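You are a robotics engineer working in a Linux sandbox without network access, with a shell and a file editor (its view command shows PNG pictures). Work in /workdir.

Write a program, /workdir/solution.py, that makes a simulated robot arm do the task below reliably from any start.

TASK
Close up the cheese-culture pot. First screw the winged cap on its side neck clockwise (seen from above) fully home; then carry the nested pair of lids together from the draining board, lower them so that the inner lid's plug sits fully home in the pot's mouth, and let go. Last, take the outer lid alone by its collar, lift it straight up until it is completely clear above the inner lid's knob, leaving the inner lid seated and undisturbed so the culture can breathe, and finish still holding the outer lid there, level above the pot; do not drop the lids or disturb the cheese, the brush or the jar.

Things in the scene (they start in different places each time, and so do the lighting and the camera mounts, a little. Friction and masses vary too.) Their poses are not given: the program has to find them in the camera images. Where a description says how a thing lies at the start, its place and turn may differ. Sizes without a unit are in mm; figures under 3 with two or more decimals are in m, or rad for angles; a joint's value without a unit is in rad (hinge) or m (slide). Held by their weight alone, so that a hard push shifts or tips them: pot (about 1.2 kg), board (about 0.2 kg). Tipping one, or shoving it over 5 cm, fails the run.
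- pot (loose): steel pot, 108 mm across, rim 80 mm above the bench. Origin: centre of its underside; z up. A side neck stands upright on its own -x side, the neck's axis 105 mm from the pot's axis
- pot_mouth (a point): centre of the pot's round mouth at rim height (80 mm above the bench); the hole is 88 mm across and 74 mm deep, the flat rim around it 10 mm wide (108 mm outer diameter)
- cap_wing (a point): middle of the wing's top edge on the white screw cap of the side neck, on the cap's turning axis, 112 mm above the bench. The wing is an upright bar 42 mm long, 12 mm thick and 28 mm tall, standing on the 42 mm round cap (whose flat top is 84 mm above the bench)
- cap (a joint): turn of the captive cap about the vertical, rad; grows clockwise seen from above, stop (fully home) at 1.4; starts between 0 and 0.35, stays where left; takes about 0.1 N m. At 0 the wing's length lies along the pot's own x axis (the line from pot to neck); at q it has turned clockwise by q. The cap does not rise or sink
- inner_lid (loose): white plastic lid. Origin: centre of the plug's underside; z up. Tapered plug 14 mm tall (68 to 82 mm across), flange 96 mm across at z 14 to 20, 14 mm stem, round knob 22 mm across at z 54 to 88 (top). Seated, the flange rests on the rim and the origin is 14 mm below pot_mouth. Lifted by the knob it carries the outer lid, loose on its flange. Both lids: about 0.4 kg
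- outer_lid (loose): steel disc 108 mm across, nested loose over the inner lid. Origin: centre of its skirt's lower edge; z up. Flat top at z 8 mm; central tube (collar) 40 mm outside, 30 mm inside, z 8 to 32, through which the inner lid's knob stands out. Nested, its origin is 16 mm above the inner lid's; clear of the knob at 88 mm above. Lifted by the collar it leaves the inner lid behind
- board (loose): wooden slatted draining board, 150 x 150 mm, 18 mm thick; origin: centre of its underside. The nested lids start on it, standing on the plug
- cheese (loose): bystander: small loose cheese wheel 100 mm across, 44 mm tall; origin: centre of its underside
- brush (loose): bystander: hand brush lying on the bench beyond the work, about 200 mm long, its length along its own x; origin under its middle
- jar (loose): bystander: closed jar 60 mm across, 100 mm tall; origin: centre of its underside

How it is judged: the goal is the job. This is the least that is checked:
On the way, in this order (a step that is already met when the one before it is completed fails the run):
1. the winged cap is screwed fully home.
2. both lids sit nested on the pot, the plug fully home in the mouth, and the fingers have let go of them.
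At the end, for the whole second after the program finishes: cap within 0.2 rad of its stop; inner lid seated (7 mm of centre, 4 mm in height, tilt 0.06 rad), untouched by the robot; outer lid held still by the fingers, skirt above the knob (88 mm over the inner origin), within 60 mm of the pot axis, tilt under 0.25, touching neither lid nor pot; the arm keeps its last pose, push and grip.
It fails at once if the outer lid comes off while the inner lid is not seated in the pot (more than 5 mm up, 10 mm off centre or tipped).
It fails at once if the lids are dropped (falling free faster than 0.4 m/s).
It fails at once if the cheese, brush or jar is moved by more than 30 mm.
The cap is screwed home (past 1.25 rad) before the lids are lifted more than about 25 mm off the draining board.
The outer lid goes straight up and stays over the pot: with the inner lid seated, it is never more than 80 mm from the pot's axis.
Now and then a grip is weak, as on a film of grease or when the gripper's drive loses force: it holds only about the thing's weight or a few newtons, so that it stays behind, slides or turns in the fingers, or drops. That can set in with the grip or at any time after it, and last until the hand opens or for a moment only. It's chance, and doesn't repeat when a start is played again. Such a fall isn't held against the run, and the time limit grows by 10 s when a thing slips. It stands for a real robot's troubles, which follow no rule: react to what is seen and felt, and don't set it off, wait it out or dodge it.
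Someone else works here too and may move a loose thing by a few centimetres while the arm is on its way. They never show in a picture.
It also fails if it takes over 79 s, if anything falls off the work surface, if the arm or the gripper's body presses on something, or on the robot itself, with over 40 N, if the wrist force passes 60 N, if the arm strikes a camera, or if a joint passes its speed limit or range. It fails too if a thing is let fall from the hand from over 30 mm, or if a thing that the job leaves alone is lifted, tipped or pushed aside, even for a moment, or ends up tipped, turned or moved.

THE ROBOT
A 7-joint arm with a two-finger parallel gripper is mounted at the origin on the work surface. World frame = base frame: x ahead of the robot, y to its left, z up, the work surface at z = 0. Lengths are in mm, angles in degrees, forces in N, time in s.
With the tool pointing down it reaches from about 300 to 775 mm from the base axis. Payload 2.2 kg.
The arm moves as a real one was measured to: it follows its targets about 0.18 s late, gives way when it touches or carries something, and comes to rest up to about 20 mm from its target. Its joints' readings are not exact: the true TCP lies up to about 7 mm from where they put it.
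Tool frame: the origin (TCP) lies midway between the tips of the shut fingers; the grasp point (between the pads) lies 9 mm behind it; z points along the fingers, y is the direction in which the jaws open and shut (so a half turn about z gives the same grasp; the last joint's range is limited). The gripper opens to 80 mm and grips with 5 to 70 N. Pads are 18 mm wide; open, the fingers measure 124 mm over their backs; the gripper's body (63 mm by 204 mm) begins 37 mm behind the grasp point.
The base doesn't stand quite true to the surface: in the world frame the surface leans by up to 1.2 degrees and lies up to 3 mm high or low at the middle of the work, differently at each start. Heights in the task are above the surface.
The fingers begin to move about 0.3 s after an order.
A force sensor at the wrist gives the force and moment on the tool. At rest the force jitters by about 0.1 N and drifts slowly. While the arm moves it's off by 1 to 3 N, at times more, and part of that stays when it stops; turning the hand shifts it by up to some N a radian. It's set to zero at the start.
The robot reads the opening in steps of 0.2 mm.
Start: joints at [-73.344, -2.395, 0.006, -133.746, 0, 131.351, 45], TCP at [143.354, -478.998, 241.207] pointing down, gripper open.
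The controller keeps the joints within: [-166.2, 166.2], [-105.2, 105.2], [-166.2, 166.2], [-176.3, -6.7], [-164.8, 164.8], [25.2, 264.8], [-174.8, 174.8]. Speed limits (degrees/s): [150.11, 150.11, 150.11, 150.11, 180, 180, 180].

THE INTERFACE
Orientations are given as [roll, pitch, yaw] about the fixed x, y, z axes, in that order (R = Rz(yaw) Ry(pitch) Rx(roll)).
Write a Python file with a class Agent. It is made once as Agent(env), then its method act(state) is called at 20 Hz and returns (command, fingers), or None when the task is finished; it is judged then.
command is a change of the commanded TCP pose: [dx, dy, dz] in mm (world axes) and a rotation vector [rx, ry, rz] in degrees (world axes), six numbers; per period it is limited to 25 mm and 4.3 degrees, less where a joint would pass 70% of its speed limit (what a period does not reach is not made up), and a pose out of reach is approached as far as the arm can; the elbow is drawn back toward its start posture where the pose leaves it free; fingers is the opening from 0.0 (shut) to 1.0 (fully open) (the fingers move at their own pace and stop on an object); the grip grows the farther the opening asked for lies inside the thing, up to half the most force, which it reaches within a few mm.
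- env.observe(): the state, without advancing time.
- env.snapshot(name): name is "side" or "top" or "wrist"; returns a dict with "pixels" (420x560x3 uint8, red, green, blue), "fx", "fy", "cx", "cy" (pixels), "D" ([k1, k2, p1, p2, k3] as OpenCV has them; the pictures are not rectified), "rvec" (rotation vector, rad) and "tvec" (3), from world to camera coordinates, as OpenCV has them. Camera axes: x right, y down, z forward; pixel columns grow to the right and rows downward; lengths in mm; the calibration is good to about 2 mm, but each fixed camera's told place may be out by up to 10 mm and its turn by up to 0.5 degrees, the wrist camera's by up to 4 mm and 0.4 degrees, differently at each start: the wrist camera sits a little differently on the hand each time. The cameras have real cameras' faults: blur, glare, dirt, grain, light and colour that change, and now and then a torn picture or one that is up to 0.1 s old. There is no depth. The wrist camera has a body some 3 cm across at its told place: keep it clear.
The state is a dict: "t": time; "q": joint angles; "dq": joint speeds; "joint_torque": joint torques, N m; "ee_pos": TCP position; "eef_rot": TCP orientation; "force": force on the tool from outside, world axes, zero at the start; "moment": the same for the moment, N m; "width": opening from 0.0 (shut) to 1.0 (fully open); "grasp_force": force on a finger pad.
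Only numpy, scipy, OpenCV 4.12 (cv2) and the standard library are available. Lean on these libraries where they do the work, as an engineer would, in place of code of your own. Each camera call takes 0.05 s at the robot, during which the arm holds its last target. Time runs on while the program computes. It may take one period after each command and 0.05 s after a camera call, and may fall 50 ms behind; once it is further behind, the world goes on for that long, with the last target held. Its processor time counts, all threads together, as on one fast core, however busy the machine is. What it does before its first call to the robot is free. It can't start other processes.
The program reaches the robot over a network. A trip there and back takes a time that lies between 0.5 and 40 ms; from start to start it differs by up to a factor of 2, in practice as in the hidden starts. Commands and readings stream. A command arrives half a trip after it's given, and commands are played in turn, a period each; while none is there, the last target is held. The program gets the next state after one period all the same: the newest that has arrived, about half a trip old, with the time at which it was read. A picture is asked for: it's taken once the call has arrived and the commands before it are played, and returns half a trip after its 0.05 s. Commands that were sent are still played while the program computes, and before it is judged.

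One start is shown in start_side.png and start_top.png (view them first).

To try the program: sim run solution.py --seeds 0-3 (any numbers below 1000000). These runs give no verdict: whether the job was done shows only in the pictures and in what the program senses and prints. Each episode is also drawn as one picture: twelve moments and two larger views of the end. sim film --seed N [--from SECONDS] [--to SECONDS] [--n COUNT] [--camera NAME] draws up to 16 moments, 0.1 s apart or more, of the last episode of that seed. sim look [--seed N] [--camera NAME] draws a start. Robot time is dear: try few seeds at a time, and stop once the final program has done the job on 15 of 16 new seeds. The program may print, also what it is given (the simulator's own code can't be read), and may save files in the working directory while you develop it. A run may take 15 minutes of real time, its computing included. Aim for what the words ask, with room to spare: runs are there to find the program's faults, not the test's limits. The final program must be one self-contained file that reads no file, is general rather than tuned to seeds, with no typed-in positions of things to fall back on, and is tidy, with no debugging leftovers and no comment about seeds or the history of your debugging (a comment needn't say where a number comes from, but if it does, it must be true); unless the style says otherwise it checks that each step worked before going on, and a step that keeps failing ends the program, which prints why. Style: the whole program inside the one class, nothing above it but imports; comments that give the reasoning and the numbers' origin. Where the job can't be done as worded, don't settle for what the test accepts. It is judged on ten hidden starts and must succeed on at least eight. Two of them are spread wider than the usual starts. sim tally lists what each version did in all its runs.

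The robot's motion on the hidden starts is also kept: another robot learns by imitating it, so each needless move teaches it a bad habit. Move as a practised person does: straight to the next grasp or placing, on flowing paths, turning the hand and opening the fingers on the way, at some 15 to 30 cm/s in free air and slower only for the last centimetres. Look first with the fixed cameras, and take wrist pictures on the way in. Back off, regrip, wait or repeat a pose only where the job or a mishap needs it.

View /workdir/start_side.png

View /workdir/start_top.png

```bash
cd /workdir; ls -la; sim --help; sim run --help; sim look --help; sim film --help; nproc; python3 -V
```

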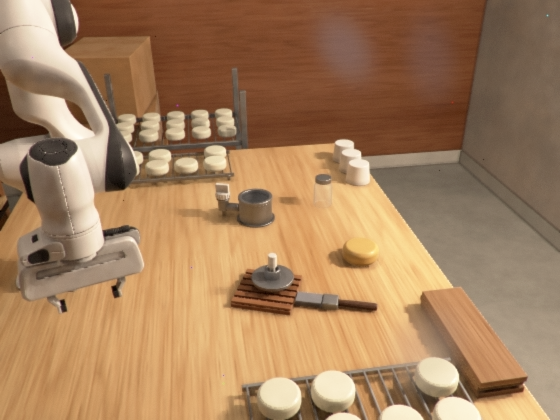

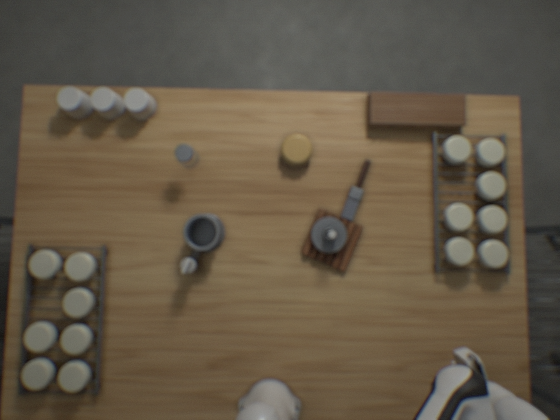

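```text
total 596
drwxr-xr-x  3 agent agent   4096 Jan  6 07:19 .
drwxr-xr-x 23 root  root    4096 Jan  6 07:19 ..
drwxr-xr-x  2 agent agent   4096 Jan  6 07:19 pics
-rw-r--r--  1 agent agent 310819 Jan  1  1970 start_side.png
-rw-r--r--  1 agent agent 284907 Jan  1  1970 start_top.png
usage: sim [-h] {run,look,film,tally} ...

positional arguments:
  {run,look,film,tally}

options:
  -h, --help            show this help message and exit
usage: sim run [-h] [--seeds SEEDS] [--film] program

positional arguments:
  program

options:
  -h, --help     show this help message and exit
  --seeds SEEDS
  --film
usage: sim look [-h] [--seed SEED] [--camera CAMERA]

options:
  -h, --help       show this help message and exit
  --seed SEED
  --camera CAMERA
usage: sim film [-h] [--seed SEED] [--from START] [--to STOP] [--n N]
                [--camera CAMERA]

options:
  -h, --help       show this help message and exit
  --seed SEED
  --from START
  --to STOP
  --n N
  --camera CAMERA
4
Python 3.13.15
```

```bash
cd /workdir; mkdir -p d; cat > probe0.py <<'E'
import numpy as np, pickle, os, glob, time
class Agent:
    def __init__(s, env):
        s.env=env
    def act(s, st):
        d={n:s.env.snapshot(n) for n in ("top","side","wrist")}
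        d['top2']=s.env.snapshot('top'); d['side2']=s.env.snapshot('side')
        d['st']=st
        k=len(glob.glob('/workdir/d/s*.pkl'))
        pickle.dump(d,open('/workdir/d/s%d_%d.pkl'%(k,os.getpid()),'wb'))
        np.set_printoptions(precision=3,suppress=True)
        print(st)
        for n in ("top","side","wrist"): print(n,{k:v for k,v in d[n].items() if k!='pixels'})
        return None
E
time sim run probe0.py --seeds 0-1; ls d pics; sim tally
```

```text
seed 0: ran (1.62 s)
  peaks (forces smoothed over 0.04 s; joint_speed as a share of its limit): {'wrist_N': 0.05, 'joint_speed': 0.0}
  printed:
    {'t': 0.0, 'q': array([ -73.345,   -2.364,    0.007, -133.881,   -0.   ,  131.349,
             45.001]), 'dq': array([-0.04 , -0.017, -0.031, -0.002,  0.023,  0.079,  0.003]), 'joint_torque': array([ -0.082, -26.827,  -0.111,  21.237,   0.475,   2.399,  -0.017]), 'ee_pos': array([ 143.064, -478.009,  239.918]), 'eef_rot': array([180.   ,   0.168, -73.339]), 'force': array([0., 0., 0.]), 'moment': array([-0.002, -0.001, -0.003]), 'grasp_force': 0.0, 'width': 1.0002857142857142}
    top {'fx': 400.6741666666667, 'fy': 400.6741666666667, 'cx': 279.5, 'cy': 209.5, 'D': array([0., 0., 0., 0., 0.]), 'rvec': array([ 2.146, -2.169,  0.115]), 'tvec': array([  -7.83 ,  611.989, 1166.571])}
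    side {'fx': 532.7, 'fy': 532.7, 'cx': 286.03333333333336, 'cy': 223.96666666666667, 'D': array([-0.019,  0.   ,  0.   ,  0.   ,  0.   ]), 'rvec': array([ 2.069, -0.192,  0.116]), 'tvec': array([-594.436,  128.598, 1449.314])}
    wrist {'fx': 426.3875, 'fy': 426.3875, 'cx': 272.7625, 'cy': 183.51250000000002, 'D': array([ 0.16, -0.22,  0.  ,  0.  ,  0.  ]), 'rvec': array([-0.441,  3.022,  0.498]), 'tvec': array([ 15.877, 430.476, 497.574])}
seed 1: ran (1.61 s)
  peaks (forces smoothed over 0.04 s; joint_speed as a share of its limit): {'wrist_N': 0.06, 'joint_speed': 0.0}
  printed:
    {'t': 0.0, 'q': array([ -73.344,   -2.363,    0.006, -133.882,    0.   ,  131.351,
             45.   ]), 'dq': array([-0.031,  0.012,  0.047,  0.019,  0.012,  0.023,  0.015]), 'joint_torque': array([  0.439, -26.978,   0.423,  21.165,   0.47 ,   2.387,  -0.017]), 'ee_pos': array([ 143.062, -478.01 ,  239.908]), 'eef_rot': array([180.   ,   0.168, -73.338]), 'force': array([0., 0., 0.]), 'moment': array([ 0.003, -0.006,  0.002]), 'grasp_force': 0.0, 'width': 1.0002857142857142}
    top {'fx': 400.6741666666667, 'fy': 400.6741666666667, 'cx': 279.5, 'cy': 209.5, 'D': array([0., 0., 0., 0., 0.]), 'rvec': array([ 2.142, -2.186,  0.114]), 'tvec': array([  17.816,  603.593, 1187.979])}
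    side {'fx': 532.7, 'fy': 532.7, 'cx': 286.03333333333336, 'cy': 223.96666666666667, 'D': array([-0.019,  0.   ,  0.   ,  0.   ,  0.   ]), 'rvec': array([ 2.091, -0.242,  0.08 ]), 'tvec': array([-588.931,  156.612, 1449.029])}
    wrist {'fx': 426.3875, 'fy': 426.3875, 'cx': 272.7625, 'cy': 183.51250000000002, 'D': array([ 0.16, -0.22,  0.  ,  0.  ,  0.  ]), 'rvec': array([-0.441,  3.022,  0.498]), 'tvec': array([ 15.872, 430.475, 497.574])}
2 run
d:
s0_864.pkl
s1_863.pkl

pics:
version 1, probe0.py: 2 runs, on seeds 0-1; peak wrist force 0 N, highest fall 0 mm, largest shift of a thing to be left alone 0 mm
The program as it stands hasn't run.

real	0m5.049s
user	0m0.032s
sys	0m0.008s
```

```bash
cd /workdir; sim look --seed 2 --camera top; sim look --seed 2 --camera wrist; sim look --seed 3; ls pics; python3 -c "import matplotlib" ; python3 -c "
import pickle,cv2,numpy as np,glob
rows=[]
for f in sorted(glob.glob('d/s*.pkl')):
    d=pickle.load(open(f,'rb'))
    rows.append(np.hstack([d[n]['pixels'][...,::-1] for n in ('top','side','wrist')]))
cv2.imwrite('a.png',np.vstack(rows))
"
```

View /workdir/a.png

```text
picture: /workdir/pics/look_1.png
picture: /workdir/pics/look_2.png
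picture: /workdir/pics/look_3.png
look_1.png
look_2.png
look_3.png
Traceback (most recent call last):
  File "<string>", line 1, in <module>
    import matplotlib
ModuleNotFoundError: No module named 'matplotlib'
```

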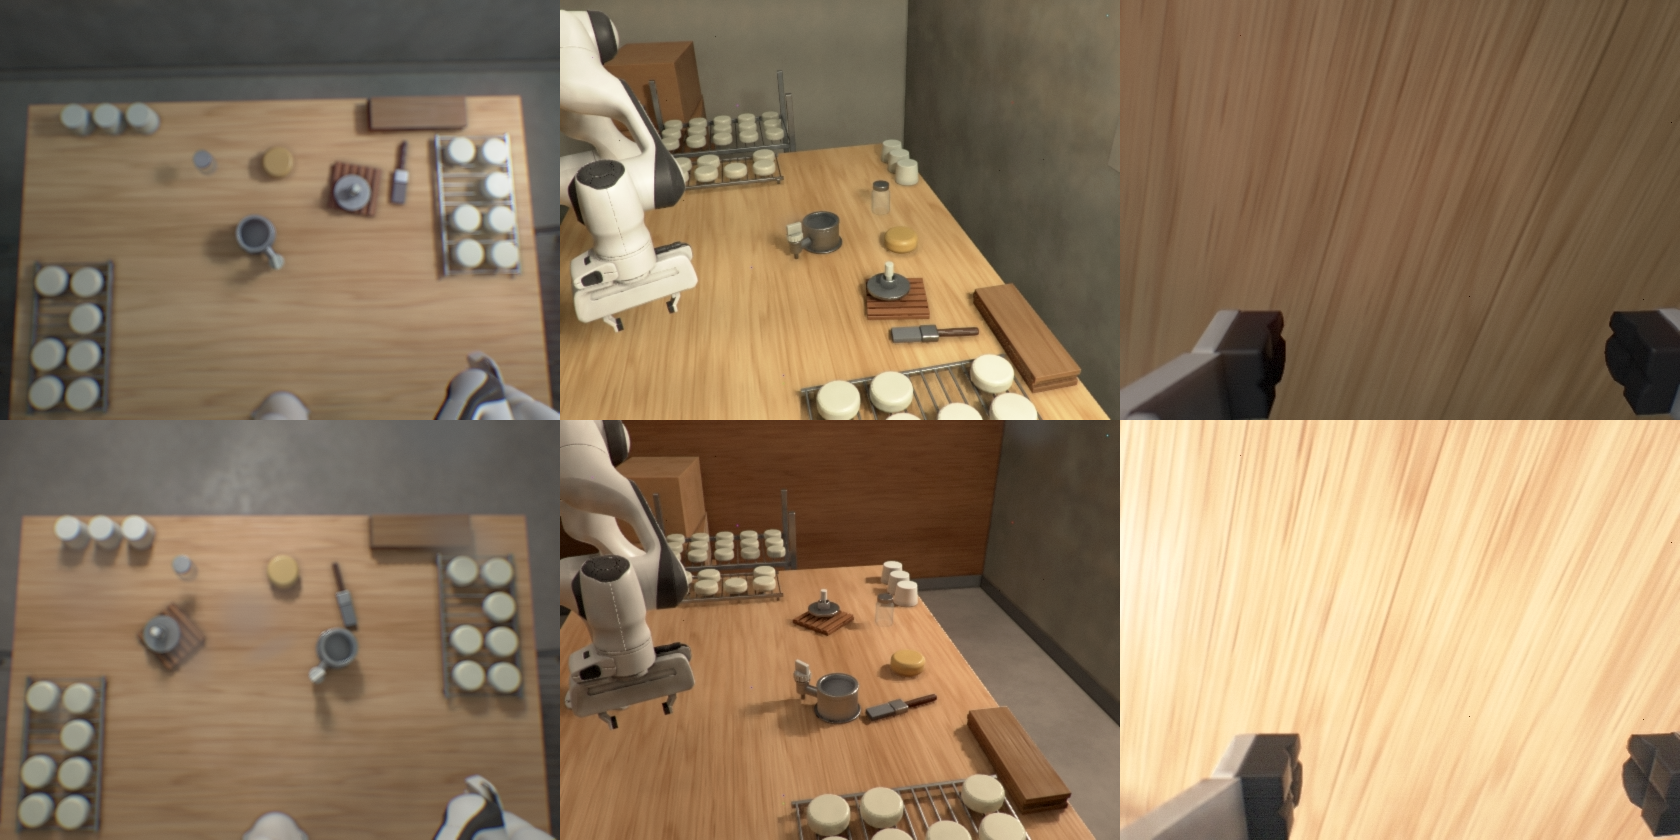

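```bash
cd /workdir; rm d/*; cat > probe0.py <<'E'
import numpy as np, pickle, os, glob, time
class Agent:
    def __init__(s, env):
        s.env=env
    def act(s, st):
        d={n:s.env.snapshot(n) for n in ("top","side","wrist")}
        d['st']=st
        f='/workdir/d/s%d.pkl'%(time.time_ns()//1000%10**10)
        pickle.dump(d,open(f,'wb'))
        print(f)
        return None
E
sim run probe0.py --seeds 0-15 > o.txt; python3 - <<'E'
import re,os
t=open('/workdir/o.txt').read()
for s,f in re.findall(r'seed (\d+):.*?(/workdir/d/s\d+.pkl)',t,re.S): os.rename(f,'/workdir/d/start%02d.pkl'%int(s))
import pickle,cv2,numpy as np,glob
D=[pickle.load(open(f,'rb')) for f in sorted(glob.glob('/workdir/d/start*.pkl'))]
for n,sl in(('top',np.s_[80:340,80:480]),('side',np.s_[110:370,130:530])):
    im=[d[n]['pixels'][sl][...,::-1] for d in D]
    cv2.imwrite('/workdir/%s.png'%n,np.vstack([np.hstack(im[i:i+4]) for i in range(0,16,4)]))
from scipy.spatial.transform import Rotation as R
np.set_printoptions(precision=2,suppress=True)
for d in D:
    print([(-R.from_rotvec(d[n]['rvec']).inv().apply(d[n]['tvec'])) for n in ('top','side','wrist')])
d=D[0];Rt=R.from_euler('xyz',d['st']['eef_rot'],degrees=True);Rc=R.from_rotvec(d['wrist']['rvec']).inv()
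print(Rt.inv().apply(-Rc.apply(d['wrist']['tvec'])-d['st']['ee_pos']),(Rt.inv()*Rc).as_matrix())
E
```

View /workdir/top.png

View /workdir/side.png

```text
[array([ 473.35,  -24.24, 1229.16]), array([  359.06, -1294.93,   815.25]), array([ 177.71, -539.05,  333.15])]
[array([ 471.1 ,    2.89, 1246.59]), array([  372.45, -1270.93,   846.8 ]), array([ 177.71, -539.05,  333.15])]
[array([ 461.  ,   -0.83, 1253.35]), array([  352.84, -1277.32,   845.14]), array([ 177.7 , -539.05,  333.15])]
[array([ 453.12,   -7.19, 1249.39]), array([  321.92, -1262.82,   814.54]), array([ 177.71, -539.04,  333.15])]
[array([ 467.02,   -7.75, 1250.74]), array([  384.05, -1297.34,   866.47]), array([ 177.71, -539.05,  333.15])]
[array([ 462.96,   -9.15, 1234.23]), array([  339.59, -1289.96,   826.62]), array([ 177.71, -539.05,  333.15])]
[array([ 505.61,  -17.25, 1244.01]), array([  369.33, -1284.39,   844.5 ]), array([ 177.71, -539.05,  333.15])]
[array([ 434.74,  -29.98, 1229.23]), array([  331.5 , -1301.43,   827.71]), array([ 177.7 , -539.05,  333.15])]
[array([ 493.07,    8.85, 1244.19]), array([  378.33, -1284.88,   871.65]), array([ 177.7 , -539.05,  333.15])]
[array([ 482.28,   10.7 , 1251.97]), array([  382.63, -1261.86,   859.37]), array([ 177.71, -539.05,  333.15])]
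[array([ 506.75,  -21.41, 1258.33]), array([  387.31, -1270.05,   863.33]), array([ 177.71, -539.05,  333.15])]
[array([ 447.58,    0.23, 1252.89]), array([  360.16, -1282.49,   877.66]), array([ 177.7 , -539.05,  333.15])]
[array([ 453.76,   19.2 , 1237.39]), array([  329.  , -1256.28,   872.28]), array([ 177.71, -539.05,  333.15])]
[array([ 501.37,   -8.09, 1255.75]), array([  355.29, -1283.94,   857.13]), array([ 177.7 , -539.06,  333.15])]
[array([ 471.64,   12.62, 1242.82]), array([  341.63, -1282.38,   852.61]), array([ 177.71, -539.05,  333.15])]
[array([ 457.68,  -15.5 , 1249.78]), array([  350.25, -1284.92,   834.95]), array([ 177.71, -539.04,  333.15])]
[ 68.13 -15.7  -93.43] [[-0.   -0.95 -0.32]
 [ 1.   -0.    0.  ]
 [-0.   -0.32  0.95]]
```

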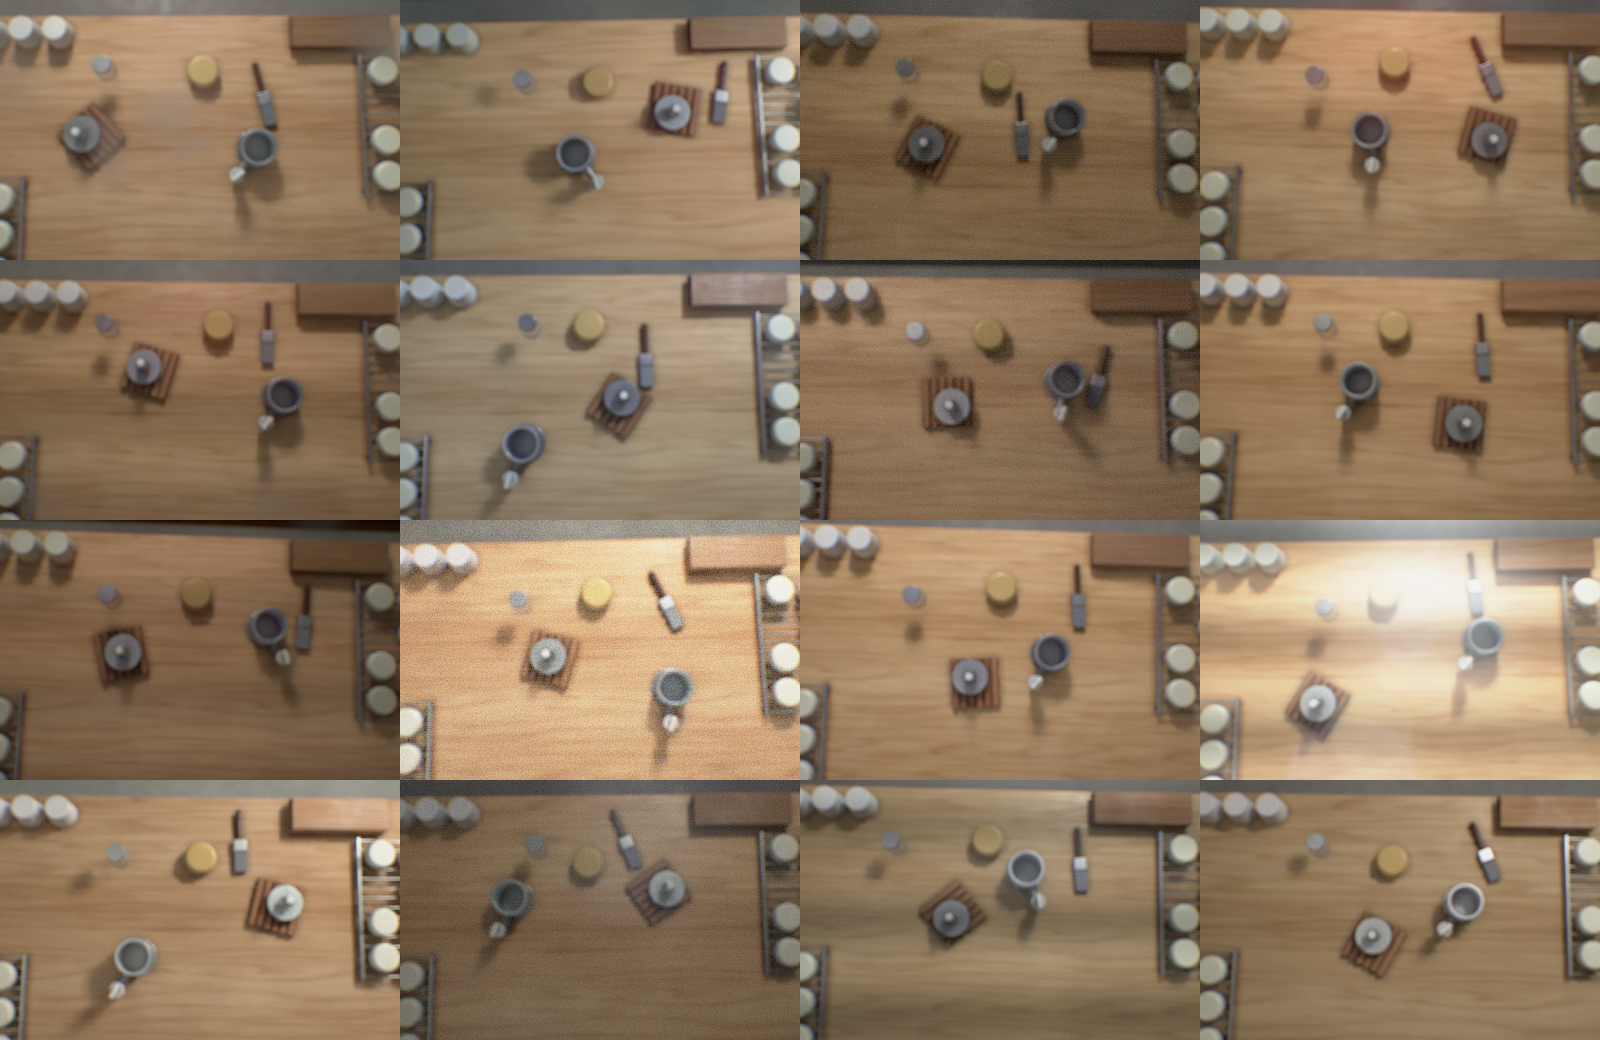

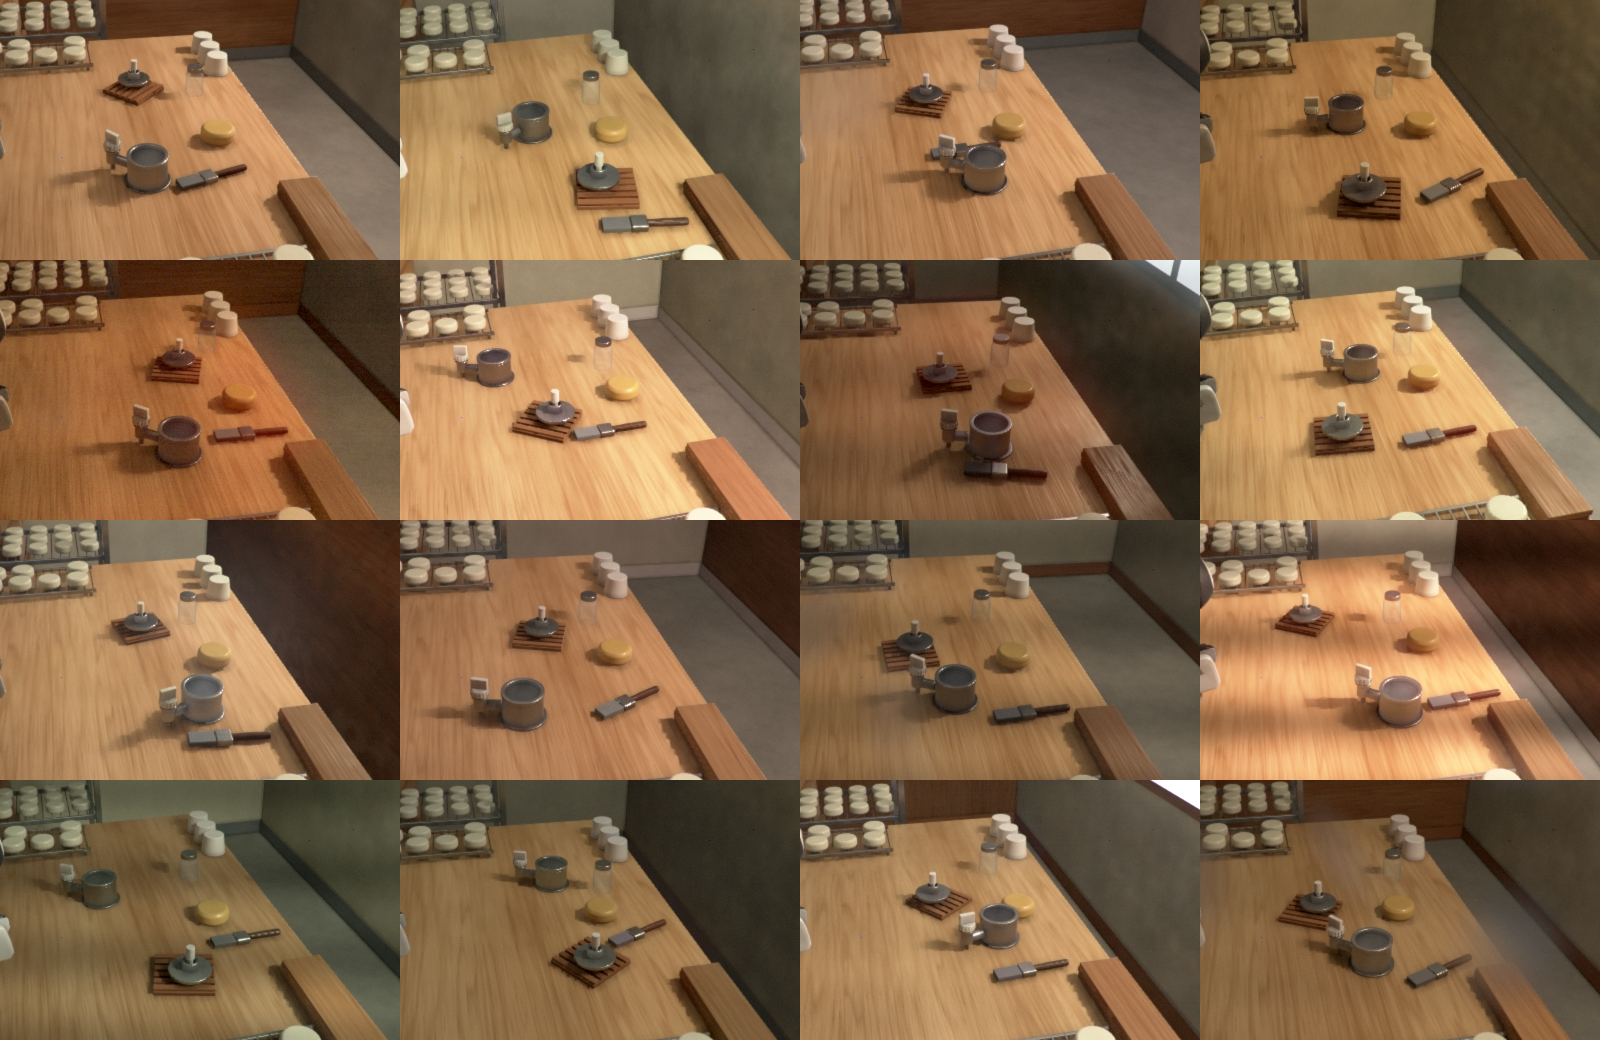

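```bash
cd /workdir; cat > coarse.py <<'E'
import numpy as np, cv2, pickle, glob, time
def project(s,P):
    R=cv2.Rodrigues(np.asarray(s['rvec'],float))[0]
    C=P@R.T+s['tvec']; n=C[...,:2]/np.maximum(C[...,2:],1.); r2=np.minimum((n*n).sum(-1,keepdims=True),1.)
    return n*(1+s['D'][0]*r2+s['D'][1]*r2*r2)*[s['fx'],s['fy']]+[s['cx'],s['cy']]
def coarse(s):
    step=4.
    xs=np.arange(150,900,step); ys=np.arange(-560,560,step)
    X,Y=np.meshgrid(xs,ys,indexing='ij')
    L=np.log(cv2.GaussianBlur(s['pixels'].astype(np.float32),(0,0),.8)+8)
    def plane(z):
        uv=project(s,np.dstack([X,Y,np.full_like(X,z)])).astype(np.float32)
        return cv2.remap(L,uv,None,cv2.INTER_LINEAR,borderMode=cv2.BORDER_REPLICATE)
    def ring(im,a,b):
        g=np.arange(-24,25)*step; r=np.hypot(*np.meshgrid(g,g)); k=((r>=a)&(r<b)).astype(np.float32)
        return cv2.filter2D(im,-1,k/k.sum())
    def feats(z):
        p=plane(z); return p[...,2]-p[...,0], p.mean(2)
    reach=(np.hypot(X,Y)>280)&(np.hypot(X,Y)<800)
    g,l=feats(75)
    disc=np.minimum(ring(g,0,30),ring(g,36,52))-ring(g,64,80)
    hollow=np.minimum(ring(l,42,54),ring(l,62,80))-ring(l,0,30)
    g2,l2=feats(100)
    cap=np.minimum(ring(g2,0,18)-ring(g2,28,44),2*(ring(l2,0,18)-ring(l2,28,44))+.2)
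    angs=np.radians(np.arange(0,360,4))
    caps=np.array([np.roll(cap,(int(round(105*np.cos(a)/step)),int(round(105*np.sin(a)/step))),(0,1)) for a in angs])
    sp=(disc+np.clip(hollow,-1,.15)+np.minimum(caps.max(0),disc))*reach
    i=np.unravel_index(sp.argmax(),sp.shape); pot=np.array([X[i],Y[i]]); yaw=angs[caps[:,i[0],i[1]].argmax()]
    o=np.hypot(X-pot[0],Y-pot[1])>70
    info=[sp.max(),(sp*o).max()]
    g,l=feats(42); g3,l3=feats(95)
    disc=np.minimum(ring(g,0,30),ring(g,30,48))-ring(g,62,76)
    knob=ring(l3,0,11)-ring(l3,18,36)
    board=ring(plane(18).mean(2),88,96)-ring(l,56,70)
    sl=(disc+np.clip(knob,-1,.2)+np.clip(board,-.2,.2))*reach*(np.hypot(X-pot[0],Y-pot[1])>110)
    i=np.unravel_index(sl.argmax(),sl.shape); lid=np.array([X[i],Y[i]])
    info+=[sl.max(),(sl*(np.hypot(X-lid[0],Y-lid[1])>70)).max()]
    return pot,(yaw+np.pi)%(2*np.pi)-np.pi,lid,info
if __name__=='__main__':
    np.set_printoptions(precision=2,suppress=True); ims=[]
    for f in sorted(glob.glob('d/start*.pkl')):
        s=pickle.load(open(f,'rb'))['top']; t=time.time(); pot,yaw,lid,info=coarse(s)
        cap=pot-105*np.array([np.cos(yaw),np.sin(yaw)])
        print(f,pot,round(np.degrees(yaw)),'rel',round(np.degrees(np.arctan2(cap[1],cap[0])-yaw)),lid,np.array(info),round(time.time()-t,3))
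        im=s['pixels'][...,::-1].copy()
        for p in ([*pot,80],[*cap,112],[*lid,42]): cv2.circle(im,tuple(project(s,np.array(p)).round().astype(int).tolist()),2,(0,0,255),-1)
        ims.append(im[80:340,80:480])
    cv2.imwrite('a.png',np.vstack([np.hstack(ims[i:i+4]) for i in range(0,16,4)]))
E
OMP_NUM_THREADS=1 python3 coarse.py
```

View /workdir/a.png

```text
d/start00.pkl [ 554. -180.] -40 rel 27 [602. 336.] [0.92 0.34 0.79 0.56] 0.121
d/start01.pkl [534.  80.] 36 rel -34 [ 654. -216.] [0.96 0.43 0.93 0.54] 0.099
d/start02.pkl [ 650. -212.] -36 rel 21 [566. 208.] [1.01 0.47 1.04 0.6 ] 0.094
d/start03.pkl [578.  96.] 4 rel 7 [ 562. -260.] [0.87 0.37 0.93 0.55] 0.093
d/start04.pkl [ 590. -240.] -36 rel 17 [674. 180.] [0.98 0.39 0.91 0.55] 0.095
d/start05.pkl [450. 208.] -16 rel 50 [570. -76.] [0.85 0.52 0.86 0.5 ] 0.096
d/start06.pkl [ 646. -208.] -8 rel -12 [562. 128.] [0.92 0.41 0.97 0.57] 0.099
d/start07.pkl [622. 124.] -24 rel 42 [ 510. -180.] [1.04 0.37 0.92 0.55] 0.093
d/start08.pkl [ 678. -216.] 24 rel -48 [594. 204.] [0.95 0.42 1.   0.56] 0.097
d/start09.pkl [ 502. -212.] -8 rel -18 [602. 152.] [0.87 0.42 0.91 0.59] 0.105
d/start10.pkl [ 578. -168.] -28 rel 14 [498.  72.] [1.02 0.41 0.98 0.54] 0.105
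d/start11.pkl [ 630. -244.] -40 rel 22 [442. 256.] [0.53 0.34 0.68 0.45] 0.098
d/start12.pkl [470. 176.] -28 rel 59 [ 630. -268.] [0.92 0.41 0.83 0.53] 0.097
d/start13.pkl [646. 260.] -20 rel 48 [ 458. -544.] [0.86 0.37 0.56 0.55] 0.099
d/start14.pkl [702. -80.] 20 rel -31 [554. 140.] [0.75 0.37 0.83 0.53] 0.103
d/start15.pkl [ 622. -172.] -32 rel 20 [514.  92.] [0.85 0.39 0.88 0.52] 0.097
```

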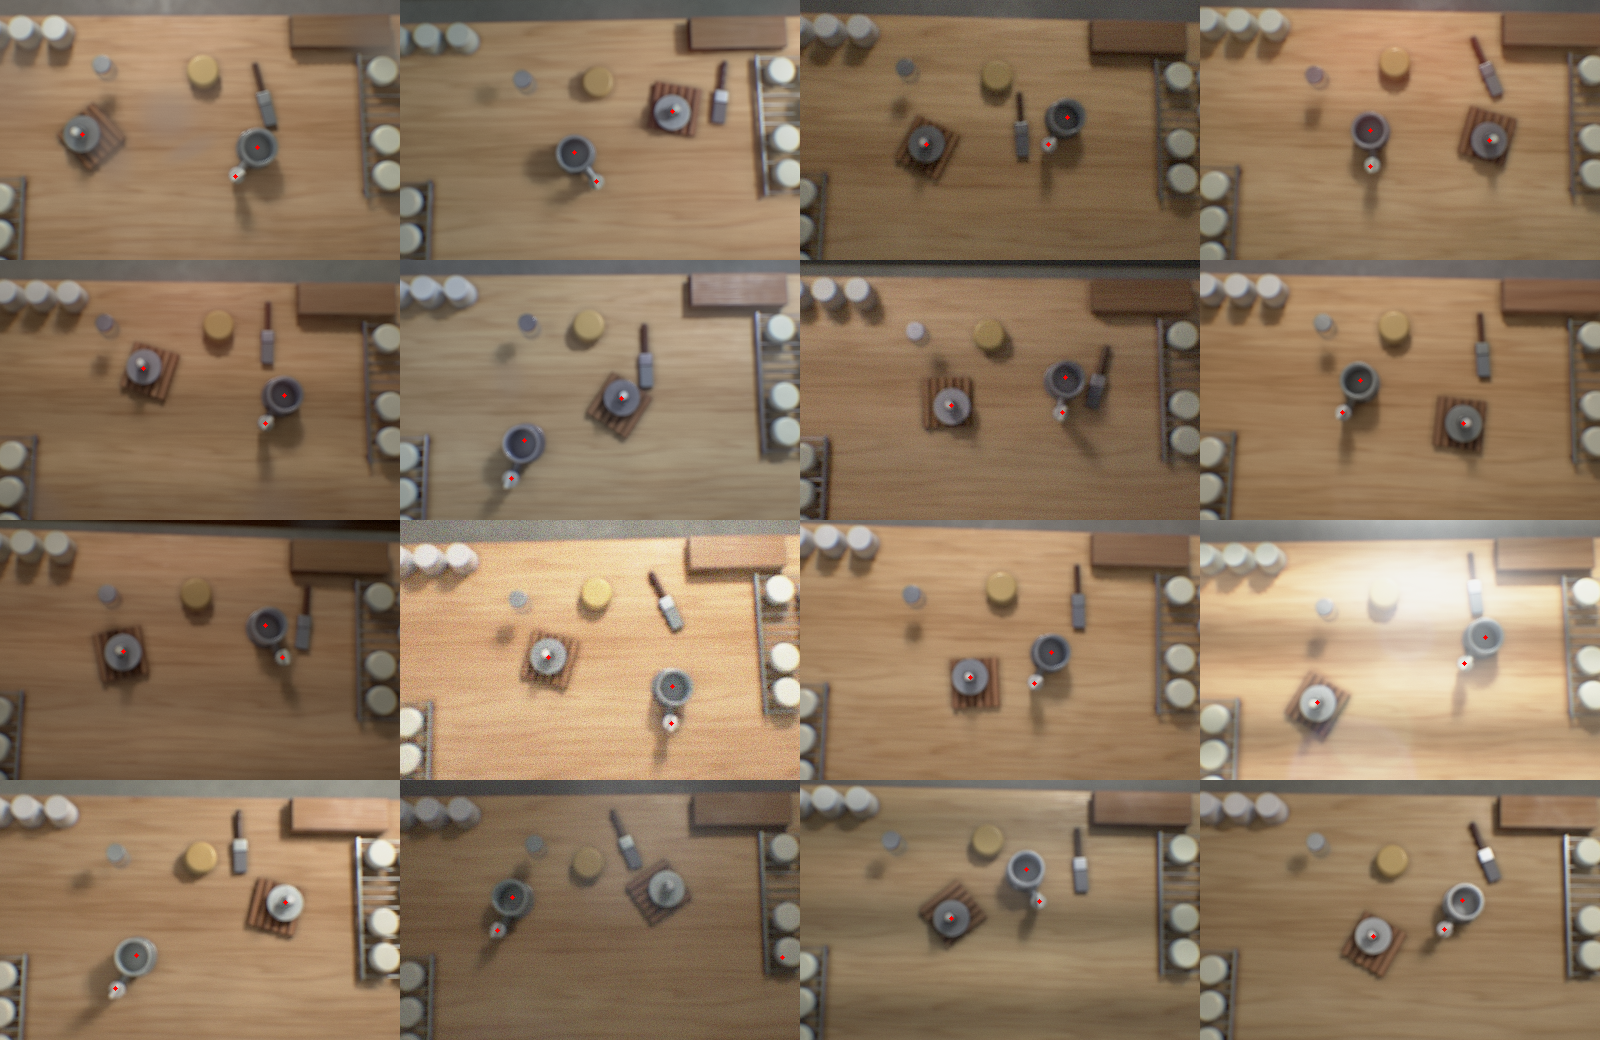

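```bash
cd /workdir; cat > probe1.py <<'E'
import numpy as np, pickle, time, cv2
from scipy.spatial.transform import Rotation as Rot
E
sed -n '/^def project/,/^if __name__/p' coarse.py | head -n -1 >> probe1.py; cat >> probe1.py <<'E'
class Agent:
    def __init__(s, env):
        s.env=env; s.g=s.main(); s.log=[]; s.pics=[]; s.f=1.
    def act(s, st):
        s.st=st
        c=next(s.g,None)
        if c is None:
            f='/workdir/d/m%d.pkl'%(time.time_ns()//1000%10**10); pickle.dump((s.log,s.pics,s.c),open(f,'wb')); print(f); return None
        s.log.append((st,s.p.copy(),s.yaw))
        return c,s.f
    def snap(s,n='wrist',tag=''):
        a=s.env.observe(); p=s.env.snapshot(n); s.pics.append((tag,p,a,s.env.observe()))
    def go(s,p,yaw,T,every=0):
        p0,y0=s.p.copy(),s.yaw; n=int(T*20)
        for i in range(1,n+1):
            u=i/n;u=u*u*(3-2*u); q=p0+(np.array(p)-p0)*u; y=y0+(yaw-y0)*u
            c=[*(q-s.p),0,0,y-s.yaw]; s.p,s.yaw=q,y
            yield c
            if every and i%every==0: s.snap(tag='mv')
    def main(s):
        s.p=np.array(s.st['ee_pos']); s.yaw=s.st['eef_rot'][2]
        s.snap(tag='start')
        s.c=pot,yaw,lid,_=coarse(s.env.snapshot('top')); cap=pot-105*np.array([np.cos(yaw),np.sin(yaw)]); yaw=np.degrees(yaw)
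        yield from s.go([*cap,230],yaw-10,3,10)
        for z in (230,180,140):
            yield from s.go([*cap,z],yaw-10,.6); yield from s.go(s.p,s.yaw,.7); s.snap(tag='cap')
        for d in ([2,0,0],[2,0,0],[0,3,0],[0,0,3],[-4,0,0]):
            yield from s.go(s.p+d,s.yaw,.05); yield from s.go(s.p,s.yaw,.6)
        yield from s.go([*cap,160],yaw-70,1.3); yield from s.go(s.p,s.yaw,.5); s.snap(tag='cap')
        yield from s.go([*pot,190],s.yaw,1); yield from s.go(s.p,s.yaw,.5); s.snap(tag='pot')
        yield from s.go([*lid,200],s.yaw,2,10)
        for z in (200,160,125):
            yield from s.go([*lid,z],s.yaw,.6); yield from s.go(s.p,s.yaw,.7); s.snap(tag='lid')
        s.f=0
        yield from s.go(s.p,s.yaw,1.5); s.snap(tag='shut')
E
cat > rn.py <<'E'
import re,os,sys
t=open('/workdir/o.txt').read()
for s,f in re.findall(r'seed (\d+):.*?(/workdir/d/m\d+.pkl)',t,re.S): os.rename(f,'/workdir/d/%s%s.pkl'%(sys.argv[1],s))
E
sim run probe1.py --seeds 0-1 | tee o.txt; python3 rn.py p1_; python3 - <<'E'
import pickle,cv2,numpy as np
np.set_printoptions(precision=1,suppress=True,linewidth=200)
for k in (0,1):
    log,pics,c=pickle.load(open(f'/workdir/d/p1_{k}.pkl','rb'))
    im=[p[1]['pixels'][...,::-1] for p in pics[-16:]]
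    cv2.imwrite(f'/workdir/a{k}.png',np.vstack([np.hstack(im[i:i+4]) for i in range(0,16,4)]))
    if k==0:
      for st,p,y in log[::2]: print('%.2f'%st['t'],p,st['ee_pos']-p,'%.1f'%y,st['eef_rot'],st['force'],'%.2f'%st['width'])
E
```

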